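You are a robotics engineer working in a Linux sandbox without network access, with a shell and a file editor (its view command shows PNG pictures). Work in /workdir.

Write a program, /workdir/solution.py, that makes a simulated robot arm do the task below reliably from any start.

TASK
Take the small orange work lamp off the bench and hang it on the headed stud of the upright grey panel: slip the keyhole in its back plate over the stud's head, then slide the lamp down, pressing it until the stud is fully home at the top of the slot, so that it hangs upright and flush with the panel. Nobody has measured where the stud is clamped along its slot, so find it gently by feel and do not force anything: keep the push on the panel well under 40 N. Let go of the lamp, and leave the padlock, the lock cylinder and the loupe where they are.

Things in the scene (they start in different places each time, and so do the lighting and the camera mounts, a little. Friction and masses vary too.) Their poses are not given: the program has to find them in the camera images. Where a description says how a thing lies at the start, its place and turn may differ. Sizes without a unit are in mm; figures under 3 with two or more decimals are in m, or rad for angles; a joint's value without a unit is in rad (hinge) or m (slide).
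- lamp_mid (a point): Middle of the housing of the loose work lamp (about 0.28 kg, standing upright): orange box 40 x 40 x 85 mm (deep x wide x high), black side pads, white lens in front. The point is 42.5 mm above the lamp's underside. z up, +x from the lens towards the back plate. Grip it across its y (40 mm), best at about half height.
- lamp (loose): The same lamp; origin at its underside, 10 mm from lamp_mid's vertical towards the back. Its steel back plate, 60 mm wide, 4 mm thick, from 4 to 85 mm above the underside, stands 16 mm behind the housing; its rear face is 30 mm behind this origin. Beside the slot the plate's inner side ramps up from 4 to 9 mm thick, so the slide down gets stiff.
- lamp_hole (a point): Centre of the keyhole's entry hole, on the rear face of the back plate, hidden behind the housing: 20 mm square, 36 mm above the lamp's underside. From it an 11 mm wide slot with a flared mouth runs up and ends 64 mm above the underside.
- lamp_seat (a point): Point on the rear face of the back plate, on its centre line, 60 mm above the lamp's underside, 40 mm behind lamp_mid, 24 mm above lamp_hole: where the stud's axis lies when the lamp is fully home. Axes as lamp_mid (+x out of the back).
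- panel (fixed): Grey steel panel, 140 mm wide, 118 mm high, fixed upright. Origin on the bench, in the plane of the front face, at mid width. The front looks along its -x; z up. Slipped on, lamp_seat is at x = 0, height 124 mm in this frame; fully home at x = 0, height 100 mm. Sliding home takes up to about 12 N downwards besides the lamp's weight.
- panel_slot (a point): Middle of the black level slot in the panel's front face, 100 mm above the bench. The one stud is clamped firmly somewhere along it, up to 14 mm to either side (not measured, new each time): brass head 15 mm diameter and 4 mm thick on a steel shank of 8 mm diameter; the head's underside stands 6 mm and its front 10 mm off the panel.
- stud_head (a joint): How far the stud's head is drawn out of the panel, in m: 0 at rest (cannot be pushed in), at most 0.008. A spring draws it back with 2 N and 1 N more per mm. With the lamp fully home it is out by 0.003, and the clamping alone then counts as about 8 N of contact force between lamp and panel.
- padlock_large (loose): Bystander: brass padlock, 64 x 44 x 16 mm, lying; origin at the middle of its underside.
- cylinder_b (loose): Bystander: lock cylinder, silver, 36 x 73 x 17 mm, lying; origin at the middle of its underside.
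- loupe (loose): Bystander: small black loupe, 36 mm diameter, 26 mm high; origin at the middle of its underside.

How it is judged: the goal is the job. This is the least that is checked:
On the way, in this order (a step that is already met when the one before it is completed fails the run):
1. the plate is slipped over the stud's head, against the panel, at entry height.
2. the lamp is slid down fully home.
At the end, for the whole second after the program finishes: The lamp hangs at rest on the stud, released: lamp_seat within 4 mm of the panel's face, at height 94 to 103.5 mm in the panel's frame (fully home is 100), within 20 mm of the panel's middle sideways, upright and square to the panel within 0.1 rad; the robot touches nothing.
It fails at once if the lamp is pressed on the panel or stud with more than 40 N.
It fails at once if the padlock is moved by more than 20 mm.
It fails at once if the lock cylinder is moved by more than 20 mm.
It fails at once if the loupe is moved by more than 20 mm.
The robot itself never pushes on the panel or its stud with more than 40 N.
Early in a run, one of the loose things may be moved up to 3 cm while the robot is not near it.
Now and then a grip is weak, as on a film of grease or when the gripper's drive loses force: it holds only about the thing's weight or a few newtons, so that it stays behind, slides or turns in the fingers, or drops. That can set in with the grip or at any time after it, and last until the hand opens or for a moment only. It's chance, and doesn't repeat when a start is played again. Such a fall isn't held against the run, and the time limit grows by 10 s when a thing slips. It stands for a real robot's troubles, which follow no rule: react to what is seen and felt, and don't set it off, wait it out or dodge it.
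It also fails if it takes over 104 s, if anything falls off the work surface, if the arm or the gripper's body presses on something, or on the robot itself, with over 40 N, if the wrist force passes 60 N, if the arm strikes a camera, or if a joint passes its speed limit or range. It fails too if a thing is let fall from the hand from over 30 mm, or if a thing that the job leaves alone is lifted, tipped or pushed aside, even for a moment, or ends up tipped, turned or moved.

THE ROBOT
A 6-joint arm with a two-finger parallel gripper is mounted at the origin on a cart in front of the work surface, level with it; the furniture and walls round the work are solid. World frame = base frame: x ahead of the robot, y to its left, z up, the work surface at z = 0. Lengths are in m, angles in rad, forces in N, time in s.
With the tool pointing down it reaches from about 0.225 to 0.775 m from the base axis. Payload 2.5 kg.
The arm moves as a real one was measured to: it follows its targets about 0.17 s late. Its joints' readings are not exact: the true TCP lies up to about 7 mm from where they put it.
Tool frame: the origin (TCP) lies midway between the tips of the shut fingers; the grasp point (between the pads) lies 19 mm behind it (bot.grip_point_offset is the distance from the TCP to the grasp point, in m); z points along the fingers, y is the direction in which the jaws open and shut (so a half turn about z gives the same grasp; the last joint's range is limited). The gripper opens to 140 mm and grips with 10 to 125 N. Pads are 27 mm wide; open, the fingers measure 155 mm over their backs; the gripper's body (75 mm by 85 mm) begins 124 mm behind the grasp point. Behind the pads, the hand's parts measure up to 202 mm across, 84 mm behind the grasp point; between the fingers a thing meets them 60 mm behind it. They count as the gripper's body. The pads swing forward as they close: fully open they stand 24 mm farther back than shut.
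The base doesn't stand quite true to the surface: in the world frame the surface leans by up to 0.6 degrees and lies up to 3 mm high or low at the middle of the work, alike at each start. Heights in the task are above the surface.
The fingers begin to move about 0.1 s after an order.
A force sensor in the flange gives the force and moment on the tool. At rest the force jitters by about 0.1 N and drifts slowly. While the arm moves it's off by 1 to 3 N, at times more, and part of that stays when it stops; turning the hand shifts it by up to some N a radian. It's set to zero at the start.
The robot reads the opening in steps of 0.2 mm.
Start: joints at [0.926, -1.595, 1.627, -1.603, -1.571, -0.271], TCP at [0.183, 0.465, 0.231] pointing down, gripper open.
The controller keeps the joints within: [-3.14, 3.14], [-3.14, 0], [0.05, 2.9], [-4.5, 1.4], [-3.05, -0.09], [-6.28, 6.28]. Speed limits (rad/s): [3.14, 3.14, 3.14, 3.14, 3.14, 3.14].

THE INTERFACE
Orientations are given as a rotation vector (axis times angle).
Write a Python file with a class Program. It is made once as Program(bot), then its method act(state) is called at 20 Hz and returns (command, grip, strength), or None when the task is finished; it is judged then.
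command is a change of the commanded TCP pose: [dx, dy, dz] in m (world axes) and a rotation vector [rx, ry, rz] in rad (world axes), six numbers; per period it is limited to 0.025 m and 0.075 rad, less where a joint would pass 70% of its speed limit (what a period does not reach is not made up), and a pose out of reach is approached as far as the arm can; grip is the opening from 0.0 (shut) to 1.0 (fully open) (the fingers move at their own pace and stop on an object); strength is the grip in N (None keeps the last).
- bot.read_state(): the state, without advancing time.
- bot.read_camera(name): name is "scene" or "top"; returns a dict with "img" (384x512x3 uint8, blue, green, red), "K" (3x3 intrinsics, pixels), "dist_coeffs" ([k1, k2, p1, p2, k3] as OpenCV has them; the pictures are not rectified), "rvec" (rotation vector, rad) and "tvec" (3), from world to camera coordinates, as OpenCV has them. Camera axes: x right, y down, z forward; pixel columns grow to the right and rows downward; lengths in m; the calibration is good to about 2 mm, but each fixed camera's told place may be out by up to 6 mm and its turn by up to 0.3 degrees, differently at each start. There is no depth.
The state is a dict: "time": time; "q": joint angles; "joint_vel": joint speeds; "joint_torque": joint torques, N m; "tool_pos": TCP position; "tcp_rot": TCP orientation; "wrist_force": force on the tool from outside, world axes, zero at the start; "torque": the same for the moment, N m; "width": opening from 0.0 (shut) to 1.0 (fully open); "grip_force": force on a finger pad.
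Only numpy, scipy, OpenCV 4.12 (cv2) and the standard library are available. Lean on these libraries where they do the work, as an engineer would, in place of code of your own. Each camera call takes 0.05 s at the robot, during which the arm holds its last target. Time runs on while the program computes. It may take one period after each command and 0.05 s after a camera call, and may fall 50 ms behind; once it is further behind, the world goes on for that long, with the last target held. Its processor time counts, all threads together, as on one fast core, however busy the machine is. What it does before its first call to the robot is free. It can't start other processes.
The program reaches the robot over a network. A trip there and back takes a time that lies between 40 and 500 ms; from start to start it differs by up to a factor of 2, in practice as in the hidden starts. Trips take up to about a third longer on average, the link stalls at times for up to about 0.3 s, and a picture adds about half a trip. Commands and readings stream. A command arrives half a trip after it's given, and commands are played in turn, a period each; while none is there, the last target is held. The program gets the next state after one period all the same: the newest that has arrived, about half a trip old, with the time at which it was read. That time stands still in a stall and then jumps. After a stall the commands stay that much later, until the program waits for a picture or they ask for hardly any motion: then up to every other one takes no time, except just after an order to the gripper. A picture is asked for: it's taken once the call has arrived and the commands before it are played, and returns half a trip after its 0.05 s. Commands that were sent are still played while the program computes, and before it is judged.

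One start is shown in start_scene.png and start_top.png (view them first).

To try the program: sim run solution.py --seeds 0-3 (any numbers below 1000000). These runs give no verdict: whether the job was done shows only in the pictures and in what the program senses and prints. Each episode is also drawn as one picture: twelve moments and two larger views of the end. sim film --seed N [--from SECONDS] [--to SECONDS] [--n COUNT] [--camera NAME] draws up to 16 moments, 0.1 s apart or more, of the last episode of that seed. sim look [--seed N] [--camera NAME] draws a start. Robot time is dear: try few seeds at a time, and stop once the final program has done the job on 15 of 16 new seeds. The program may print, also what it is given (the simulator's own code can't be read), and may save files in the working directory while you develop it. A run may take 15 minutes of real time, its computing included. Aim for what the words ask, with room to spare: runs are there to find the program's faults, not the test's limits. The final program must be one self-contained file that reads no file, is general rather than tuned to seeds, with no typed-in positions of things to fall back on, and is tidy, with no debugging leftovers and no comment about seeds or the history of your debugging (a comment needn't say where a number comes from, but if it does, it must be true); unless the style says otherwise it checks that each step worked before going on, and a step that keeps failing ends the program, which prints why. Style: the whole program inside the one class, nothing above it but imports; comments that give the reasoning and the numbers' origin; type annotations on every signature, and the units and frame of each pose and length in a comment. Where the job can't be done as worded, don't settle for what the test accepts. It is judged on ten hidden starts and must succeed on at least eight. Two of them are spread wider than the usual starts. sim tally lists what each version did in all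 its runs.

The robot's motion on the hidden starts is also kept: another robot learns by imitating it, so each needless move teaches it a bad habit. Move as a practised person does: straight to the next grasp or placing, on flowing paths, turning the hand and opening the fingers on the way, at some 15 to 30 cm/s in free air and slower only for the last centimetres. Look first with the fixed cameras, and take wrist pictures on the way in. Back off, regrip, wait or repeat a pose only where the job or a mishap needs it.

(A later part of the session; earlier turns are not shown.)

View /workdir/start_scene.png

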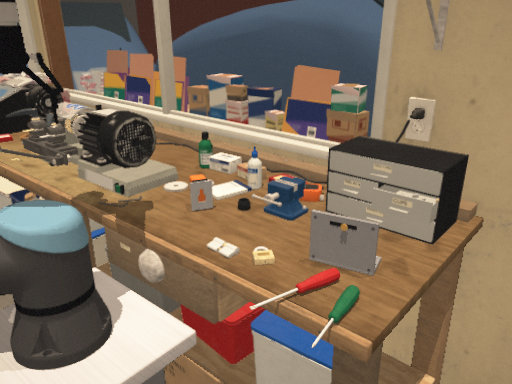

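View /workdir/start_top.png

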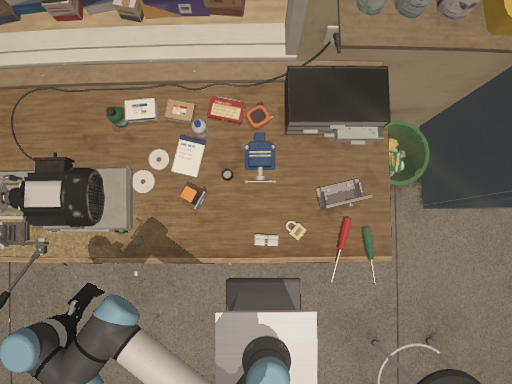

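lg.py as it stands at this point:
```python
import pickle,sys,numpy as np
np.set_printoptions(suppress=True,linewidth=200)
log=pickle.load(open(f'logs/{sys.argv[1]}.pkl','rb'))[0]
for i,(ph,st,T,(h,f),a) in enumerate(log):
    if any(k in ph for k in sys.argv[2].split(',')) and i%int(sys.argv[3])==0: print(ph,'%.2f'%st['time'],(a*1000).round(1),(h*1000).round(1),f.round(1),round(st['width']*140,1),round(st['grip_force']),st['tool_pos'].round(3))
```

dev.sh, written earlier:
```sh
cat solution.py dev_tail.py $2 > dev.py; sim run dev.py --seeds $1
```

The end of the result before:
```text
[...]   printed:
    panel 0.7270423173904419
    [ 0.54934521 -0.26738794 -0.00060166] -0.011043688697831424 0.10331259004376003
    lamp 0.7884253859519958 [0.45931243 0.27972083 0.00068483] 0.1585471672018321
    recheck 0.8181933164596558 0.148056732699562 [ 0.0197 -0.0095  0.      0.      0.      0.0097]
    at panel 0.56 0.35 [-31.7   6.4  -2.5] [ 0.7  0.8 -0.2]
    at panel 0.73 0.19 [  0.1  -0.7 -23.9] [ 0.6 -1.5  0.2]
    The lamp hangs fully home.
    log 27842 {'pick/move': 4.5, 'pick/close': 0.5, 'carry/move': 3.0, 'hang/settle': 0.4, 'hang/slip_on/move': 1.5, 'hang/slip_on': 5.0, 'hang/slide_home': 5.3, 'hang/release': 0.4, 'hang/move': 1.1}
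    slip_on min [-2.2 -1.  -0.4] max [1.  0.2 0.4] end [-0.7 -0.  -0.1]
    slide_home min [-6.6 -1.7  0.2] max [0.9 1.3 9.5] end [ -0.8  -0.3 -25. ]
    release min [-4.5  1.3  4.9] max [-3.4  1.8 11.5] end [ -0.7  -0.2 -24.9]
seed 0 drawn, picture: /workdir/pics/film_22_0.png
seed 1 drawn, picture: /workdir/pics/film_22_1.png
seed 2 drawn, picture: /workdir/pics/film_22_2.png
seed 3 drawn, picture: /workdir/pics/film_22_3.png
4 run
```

```bash
cd /workdir; sh dev.sh 4-11 | grep -v drawn; python3 lg.py 27842 slip,slide,release 6
```

```text
seed 4: ran (24.62 s, 1.14 s of it while the program computed)
  peaks (forces smoothed over 0.04 s; joint_speed as a share of its limit): {'wrist_N': 11.58, 'joint_speed': 0.32}
  printed:
    panel 0.7411599457263947
    [ 0.52789141 -0.27343738  0.00072811] 0.003413962294015816 0.12528716243703703
    lamp 0.7909419536590576 [0.3868472  0.24818496 0.00069015] 0.15986991195936412
    recheck 0.7936150431632996 0.12567233489979623 [-0.0001 -0.      0.      0.      0.      0.0037]
    at panel 0.52 0.29 [-28.5   3.6  -1.9] [ 0.4 -0.1 -0.5]
    at panel 0.72 0.19 [  0.8  -1.  -24.7] [ 0.7 -1.1  0.5]
    The lamp hangs fully home.
    log 27010 {'pick/move': 4.7, 'pick/close': 0.7, 'carry/move': 2.6, 'hang/settle': 0.5, 'hang/slip_on/move': 1.6, 'hang/slip_on': 5.1, 'hang/slide_home': 5.4, 'hang/release': 0.5, 'hang/move': 1.1}
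    slip_on min [-2.3 -0.7 -0.2] max [0.5 0.4 0.8] end [-0.7  0.  -0.1]
    slide_home min [-7.8 -0.9  0.4] max [1.6 1.7 9.2] end [ -0.7  -0.2 -25.1]
    release min [-4.4  0.7  5.2] max [-3.3  1.5 11.9] end [ -0.6  -0.2 -24.9]
seed 5: ran (23.53 s, 1.07 s of it while the program computed)
  peaks (forces smoothed over 0.04 s; joint_speed as a share of its limit): {'wrist_N': 12.08, 'joint_speed': 0.54}
  printed:
    panel 0.6587169319391251
    [ 0.42259958 -0.11930821 -0.00091066] -0.012443316742934807 0.18876393378406803
    lamp 0.7467223107814789 [ 3.99381686e-01  2.68633272e-01 -1.97007213e-05] 0.16931086802151474
    recheck 0.8294991254806519 0.21684258806142542 [0.0009 0.0017 0.     0.     0.     0.0273]
    at panel 0.46 0.3 [-20.3   6.4  -1.6] [ 0.5  0.  -0.1]
    at panel 0.68 0.23 [ -0.2   0.5 -24.4] [ 0.9 -1.2 -0. ]
    The lamp hangs fully home.
    log 13168 {'pick/move': 4.8, 'pick/close': 0.7, 'carry/move': 2.5, 'hang/settle': 0.5, 'hang/slip_on/move': 1.6, 'hang/slip_on': 4.1, 'hang/slide_home': 5.2, 'hang/release': 0.5, 'hang/move': 1.1}
    slip_on min [-2.7 -0.9 -0.8] max [0.5 0.1 0.4] end [-0.8  0.  -0.1]
    slide_home min [-10.2  -1.5  -1. ] max [1.6 1.  9.7] end [ -0.9  -0.2 -24.8]
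    release min [-6.7  1.1  6.4] max [-5.3  2.2 12.9] end [ -0.9  -0.2 -24.8]
seed 6: ran (23.27 s, 1.06 s of it while the program computed)
  peaks (forces smoothed over 0.04 s; joint_speed as a share of its limit): {'wrist_N': 10.25, 'joint_speed': 0.45}
  printed:
    panel 0.7208908200263977
    [ 0.48095617 -0.24382294 -0.00050479] 0.0138228406156228 0.09620870141540522
    lamp 0.7918837070465088 [0.49554407 0.13524774 0.00096518] 0.12496193823793927
    recheck 0.8024632334709167 0.17306186123234668 [ 0.0004  0.0004  0.      0.      0.     -0.0025]
    at panel 0.61 0.27 [-23.3   6.9  -2.3] [0.4 0.8 0.1]
    at panel 0.72 0.16 [ -0.4   0.5 -24.1] [ 0.5 -1.2  0.2]
    The lamp hangs fully home.
    log 23003 {'pick/move': 5.1, 'pick/close': 0.5, 'carry/move': 2.5, 'hang/settle': 0.4, 'hang/slip_on/move': 1.5, 'hang/slip_on': 4.2, 'hang/slide_home': 5.0, 'hang/release': 0.5, 'hang/move': 1.1}
    slip_on min [-3.3 -0.9 -0.6] max [1.2 0.3 0.6] end [-1.1 -0.  -0.2]
    slide_home min [-9.5 -1.  -0.5] max [0.8 1.6 9.3] end [ -1.1  -0.2 -24.7]
    release min [-6.1 -0.5  2.7] max [ 0.5  2.  11. ] end [ -1.   -0.3 -24.6]
seed 7: ran (24.38 s, 1.03 s of it while the program computed)
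  peaks (forces smoothed over 0.04 s; joint_speed as a share of its limit): {'wrist_N': 10.79, 'joint_speed': 0.26}
  printed:
    panel 0.6951450705528259
    [ 0.52375037 -0.16039418 -0.00196742] -0.006449839606878619 0.11043834738584773
    lamp 0.7598735690116882 [ 0.48404302  0.21937966 -0.00078848] 0.15833344669963018
    recheck 0.7746583223342896 0.16262460024611014 [ 0.0002  0.      0.      0.      0.     -0.011 ]
    at panel 0.54 0.27 [-24.7   3.4  -1.2] [ 0.5 -0.4 -0.1]
    at panel 0.7 0.19 [ -0.1   0.3 -24.2] [ 0.6 -1.1  0.3]
    The lamp hangs fully home.
    log 16678 {'pick/move': 5.0, 'pick/close': 0.7, 'carry/move': 2.1, 'hang/settle': 0.5, 'hang/slip_on/move': 1.6, 'hang/slip_on': 5.3, 'hang/slide_home': 5.0, 'hang/release': 0.6, 'hang/move': 1.1}
    slip_on min [-2.5 -0.2 -0.4] max [0.8 1.1 0.6] end [-0.7 -0.  -0.1]
    slide_home min [-11.6  -0.1  -0.6] max [1.3 1.9 9.5] end [ -0.7  -0.1 -24.4]
    release min [-7.7  1.3  5.7] max [-4.6  2.1 10.8] end [ -0.7  -0.1 -24.3]
seed 8: ran (20.24 s, 0.99 s of it while the program computed)
  peaks (forces smoothed over 0.04 s; joint_speed as a share of its limit): {'wrist_N': 9.63, 'joint_speed': 0.3}
  printed:
    panel 0.7601216733455658
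    [ 4.82011722e-01 -1.58752407e-01  2.22747367e-04] 0.01061694851795835 0.13728529055864386
    lamp 0.6299153566360474 [ 4.19978399e-01  1.63341942e-01 -1.71864204e-04] 0.17005020952689948
    recheck 0.7313355207443237 0.20893698529713367 [0.015  0.0029 0.     0.     0.     0.0103]
    at panel 0.52 0.3 [-16.    3.4   2. ] [ 0.4 -2.  -0.2]
    at panel 0.67 0.17 [ -0.    0.  -23.7] [ 0.5 -1.8  0.3]
    The lamp hangs fully home.
    log 14824 {'pick/move': 4.9, 'pick/close': 0.5, 'carry/move': 1.9, 'hang/settle': 0.3, 'hang/slip_on/move': 1.2, 'hang/slip_on': 2.9, 'hang/slide_home': 4.7, 'hang/release': 0.5, 'hang/move': 1.1}
    slip_on min [-2.7 -0.7 -0.2] max [0.8 0.6 0.7] end [-1.3 -0.  -0.1]
    slide_home min [-7.2 -1.1 -0.1] max [-0.5  1.7  9.6] end [ -1.7  -0.3 -24.2]
    release min [-6.   1.5  3.7] max [-1.5  2.5 10.4] end [ -1.6  -0.2 -24.1]
seed 9: ran (21.47 s, 1.03 s of it while the program computed)
  peaks (forces smoothed over 0.04 s; joint_speed as a share of its limit): {'wrist_N': 8.46, 'joint_speed': 0.28}
  printed:
    panel 0.7254907488822937
    [ 5.34691675e-01 -1.59290121e-01  1.04230947e-04] 0.006075272449940475 0.089668247847014
    lamp 0.7564121782779694 [3.87832188e-01 2.26465175e-01 1.68050414e-04] 0.15096393883432313
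    recheck 0.7834896445274353 0.18794153896053312 [0.0178 0.0068 0.     0.     0.     0.0151]
    at panel 0.54 0.34 [-21.4   7.7   0.6] [ 0.5 -2.1 -0.2]
    at panel 0.68 0.18 [  0.1  -0.3 -24. ] [ 0.7 -1.6  0.3]
    The lamp hangs fully home.
    log 15327 {'pick/move': 4.5, 'pick/close': 0.6, 'carry/move': 2.1, 'hang/settle': 0.4, 'hang/slip_on/move': 1.3, 'hang/slip_on': 4.0, 'hang/slide_home': 4.9, 'hang/release': 0.4, 'hang/move': 1.1}
    slip_on min [-2.8 -0.8 -0.5] max [0.8 0.1 0.5] end [-0.3 -0.  -0.1]
    slide_home min [-7.3 -1.   0.3] max [-0.7  1.2  9.4] end [ -0.8  -0.3 -24.5]
    release min [-5.3  1.2  5.2] max [-3.3  2.1 10.1] end [ -0.8  -0.2 -24.5]
seed 10: ran (21.44 s, 0.94 s of it while the program computed)
  peaks (forces smoothed over 0.04 s; joint_speed as a share of its limit): {'wrist_N': 9.28, 'joint_speed': 0.32}
  printed:
    panel 0.7557424604892731
    [ 5.05000814e-01 -1.96158321e-01  3.99515522e-04] 0.00036626156549454236 0.13481296042082846
    lamp 0.8480646908283234 [0.38738553 0.17729499 0.00164742] 0.13803652041156006
    recheck 0.8437097668647766 0.16841628961852073 [0.0003 0.0004 0.     0.     0.     0.0014]
    at panel 0.61 0.27 [-20.7   8.5  -1.7] [ 0.5 -0.6 -0.2]
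    at panel 0.73 0.18 [ -0.8  -0.3 -24.4] [ 0.7 -0.7  0.2]
    The lamp hangs fully home.
    log 19580 {'pick/move': 4.5, 'pick/close': 0.6, 'carry/move': 2.0, 'hang/settle': 0.4, 'hang/slip_on/move': 1.4, 'hang/slip_on': 3.6, 'hang/slide_home': 5.1, 'hang/release': 0.5, 'hang/move': 1.1}
    slip_on min [-2.  -0.4 -0.9] max [1.  0.5 0.2] end [-1.1 -0.  -0.1]
    slide_home min [-6.7 -1.2 -0.6] max [1.2 0.7 9.2] end [ -1.   -0.2 -24.8]
    release min [-5.9 -0.1  3.2] max [ 0.7  1.8 10.7] end [ -0.9  -0.2 -24.6]
seed 11: ran (25.25 s, 1.0 s of it while the program computed)
  peaks (forces smoothed over 0.04 s; joint_speed as a share of its limit): {'wrist_N': 10.26, 'joint_speed': 0.43}
  printed:
    panel 0.6932058036327362
    [ 0.48200798 -0.1607582  -0.0019105 ] -0.010119061284646397 0.12148373503084259
    lamp 0.8454624116420746 [ 0.44061931  0.21904611 -0.00118994] 0.10876368715930995
    recheck 0.8496904373168945 0.16181218525137564 [-0.0001 -0.      0.      0.      0.      0.0002]
    at panel 0.52 0.34 [-42.9   2.7  -2.3] [0.2 1.3 0.4]
    at panel 0.72 0.18 [ -0.5   0.5 -24.5] [ 0.7 -0.6  0.4]
    The lamp hangs fully home.
    log 17060 {'pick/move': 4.8, 'pick/close': 0.6, 'carry/move': 3.0, 'hang/settle': 0.5, 'hang/slip_on/move': 1.9, 'hang/slip_on': 5.3, 'hang/slide_home': 5.1, 'hang/release': 0.5, 'hang/move': 1.1}
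    slip_on min [-3.6 -0.6 -0.6] max [0.2 0.2 0.8] end [-0.6 -0.  -0.2]
    slide_home min [-9.2 -1.2 -0.7] max [2.4 0.6 9.1] end [ -0.4  -0.1 -24.8]
    release min [-6.3  0.1  5.2] max [-4.5  1.  11.4] end [ -0.4  -0.1 -24.7]
8 run
hang/slip_on/move 9.61 [-23.4   3.5  -1.6] [-31.7   6.4  -2.5] [-0.2 -0.2  0. ] 39.3 79 [ 0.49  -0.281  0.091]
hang/slip_on/move 9.92 [-13.   -0.1  -0.4] [-27.3   4.8  -2. ] [-0.2 -0.4  0.3] 39.3 79 [ 0.494 -0.282  0.092]
hang/slip_on 10.22 [-19.2   0.    0. ] [-15.7   0.9  -0.3] [ 0.2 -0.8  0. ] 39.3 79 [ 0.506 -0.286  0.093]
hang/slip_on 10.52 [-18.  -0.   0.] [-18.9   0.   -0. ] [-0.1 -0.7  0.2] 39.3 79 [ 0.503 -0.287  0.093]
hang/slip_on 10.80 [-16.8  -0.    0. ] [-18.4   0.   -0. ] [ 0.1 -0.3  0.2] 39.3 79 [ 0.504 -0.287  0.093]
hang/slip_on 11.12 [-15.6   0.    0. ] [-17.2   0.   -0. ] [ 0.5 -0.5  0.1] 39.3 79 [ 0.505 -0.287  0.093]
hang/slip_on 11.43 [-14.4  -0.    0. ] [-16.   0.  -0.] [-0.1 -0.5 -0.2] 39.3 79 [ 0.506 -0.287  0.093]
hang/slip_on 11.72 [-13.2  -0.    0. ] [-14.8  -0.   -0. ] [-0.1 -0.1 -0.1] 39.3 79 [ 0.507 -0.287  0.093]
hang/slip_on 12.02 [-12.   0.   0.] [-13.6   0.   -0. ] [-0.1 -0.5 -0. ] 39.3 79 [ 0.508 -0.287  0.093]
hang/slip_on 12.32 [-10.8  -0.    0. ] [-12.4   0.   -0. ] [ 0.1 -0.4 -0.1] 39.3 79 [ 0.51  -0.286  0.093]
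hang/slip_on 12.62 [-9.6  0.   0. ] [-11.2   0.   -0. ] [ 0.2 -0.4  0. ] 39.3 79 [ 0.511 -0.286  0.093]
hang/slip_on 12.92 [-8.4  0.   0. ] [-10.   0.  -0.] [ 0.3 -0.3  0.1] 39.3 79 [ 0.512 -0.286  0.093]
hang/slip_on 13.22 [-7.1  0.   0. ] [-8.8 -0.  -0. ] [-0.1 -0.8  0.2] 39.3 79 [ 0.513 -0.286  0.093]
hang/slip_on 13.52 [-5.2 -0.   0. ] [-7.6  0.  -0. ] [-0.1 -0.7  0.1] 39.3 79 [ 0.514 -0.286  0.093]
hang/slip_on 13.82 [-3.1 -0.   0. ] [-6.  0. -0.] [ 0.2 -0.8  0.4] 39.3 79 [ 0.516 -0.286  0.093]
hang/slip_on 14.12 [-1.5 -0.   0. ] [-3.9  0.  -0. ] [-0.  -0.1  0.1] 39.3 79 [ 0.518 -0.286  0.093]
hang/slip_on 14.42 [-0.8  0.   0. ] [-2.  0. -0.] [-0.1 -0.6  0.4] 39.3 79 [ 0.52  -0.286  0.093]
hang/slip_on 14.72 [-0.2  0.   0. ] [-1.  0. -0.] [-0.4 -0.2  0.1] 39.3 79 [ 0.521 -0.286  0.093]
hang/slide_home 15.02 [-0.5 -0.  -0.7] [-0.7 -0.  -0.2] [-4.1 -0.5  0.5] 39.3 79 [ 0.521 -0.286  0.093]
hang/slide_home 15.32 [-0.6 -0.  -2.8] [-0.7 -0.1 -0.4] [-4.  -0.7  1. ] 39.3 79 [ 0.521 -0.286  0.093]
hang/slide_home 15.62 [-0.6 -0.  -4.9] [-0.7 -0.  -2.1] [-2.  -0.5  0.8] 39.3 79 [ 0.521 -0.286  0.091]
hang/slide_home 15.92 [-0.6 -0.  -7. ] [-0.8 -0.  -4.2] [-1.9 -0.6  0.6] 39.3 79 [ 0.521 -0.286  0.089]
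hang/slide_home 16.22 [-0.6 -0.  -9.1] [-0.8 -0.  -6.3] [-2.3 -0.6  1. ] 39.3 79 [ 0.521 -0.286  0.087]
hang/slide_home 16.52 [ -0.6  -0.  -11.2] [-0.8 -0.  -8.4] [-2.2 -0.5  0.7] 39.3 79 [ 0.521 -0.286  0.085]
hang/slide_home 16.82 [ -0.6  -0.  -13.3] [ -0.8  -0.  -10.5] [-2.3 -0.7  0.6] 39.3 79 [ 0.521 -0.286  0.083]
hang/slide_home 17.12 [ -0.6  -0.  -15.4] [ -0.8  -0.  -12.6] [-1.6 -0.6  0.8] 39.3 79 [ 0.521 -0.286  0.081]
hang/slide_home 17.42 [ -0.9  -0.  -17.5] [ -0.8  -0.1 -14.5] [-3.1 -0.1  2.8] 39.3 79 [ 0.521 -0.286  0.079]
hang/slide_home 17.72 [ -0.9  -0.  -19.6] [ -0.8  -0.1 -16.5] [-2.7  0.1  3.2] 39.3 79 [ 0.521 -0.286  0.077]
hang/slide_home 18.02 [ -1.   -0.  -21.6] [ -0.8  -0.1 -18.5] [-1.9 -0.4  3.6] 39.3 79 [ 0.521 -0.286  0.075]
hang/slide_home 18.32 [ -1.    0.  -22.9] [ -0.8  -0.1 -20.5] [-1.2 -0.1  4.3] 39.3 79 [ 0.521 -0.286  0.073]
hang/slide_home 18.62 [ -0.8  -0.  -23.7] [ -0.8  -0.1 -22.2] [ 0.9 -0.6  2.1] 39.3 79 [ 0.521 -0.286  0.071]
hang/slide_home 18.90 [ -0.8  -0.  -24.2] [ -0.8  -0.  -23.2] [-0.2 -0.4  2.4] 39.3 79 [ 0.521 -0.286  0.07 ]
hang/slide_home 19.21 [ -0.8  -0.  -24.7] [ -0.8  -0.1 -23.8] [-0.8 -0.3  2.2] 39.3 79 [ 0.521 -0.286  0.07 ]
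hang/slide_home 19.52 [ -1.   -0.  -25.3] [ -0.8  -0.1 -24.4] [-1.3 -0.6  2.5] 39.3 79 [ 0.521 -0.286  0.069]
hang/slide_home 19.81 [ -1.1  -0.  -25.8] [ -0.8  -0.2 -24.7] [-2.8 -0.   5.6] 39.3 79 [ 0.521 -0.286  0.069]
hang/slide_home 20.12 [ -1.4  -0.  -26.4] [ -0.8  -0.3 -24.9] [-3.8  1.   8.6] 39.3 79 [ 0.521 -0.286  0.069]
hang/release 20.42 [ -0.8  -0.3 -25. ] [ -0.8  -0.3 -25.2] [-4.1  1.6 11.2] 39.3 79 [ 0.521 -0.286  0.068]
```

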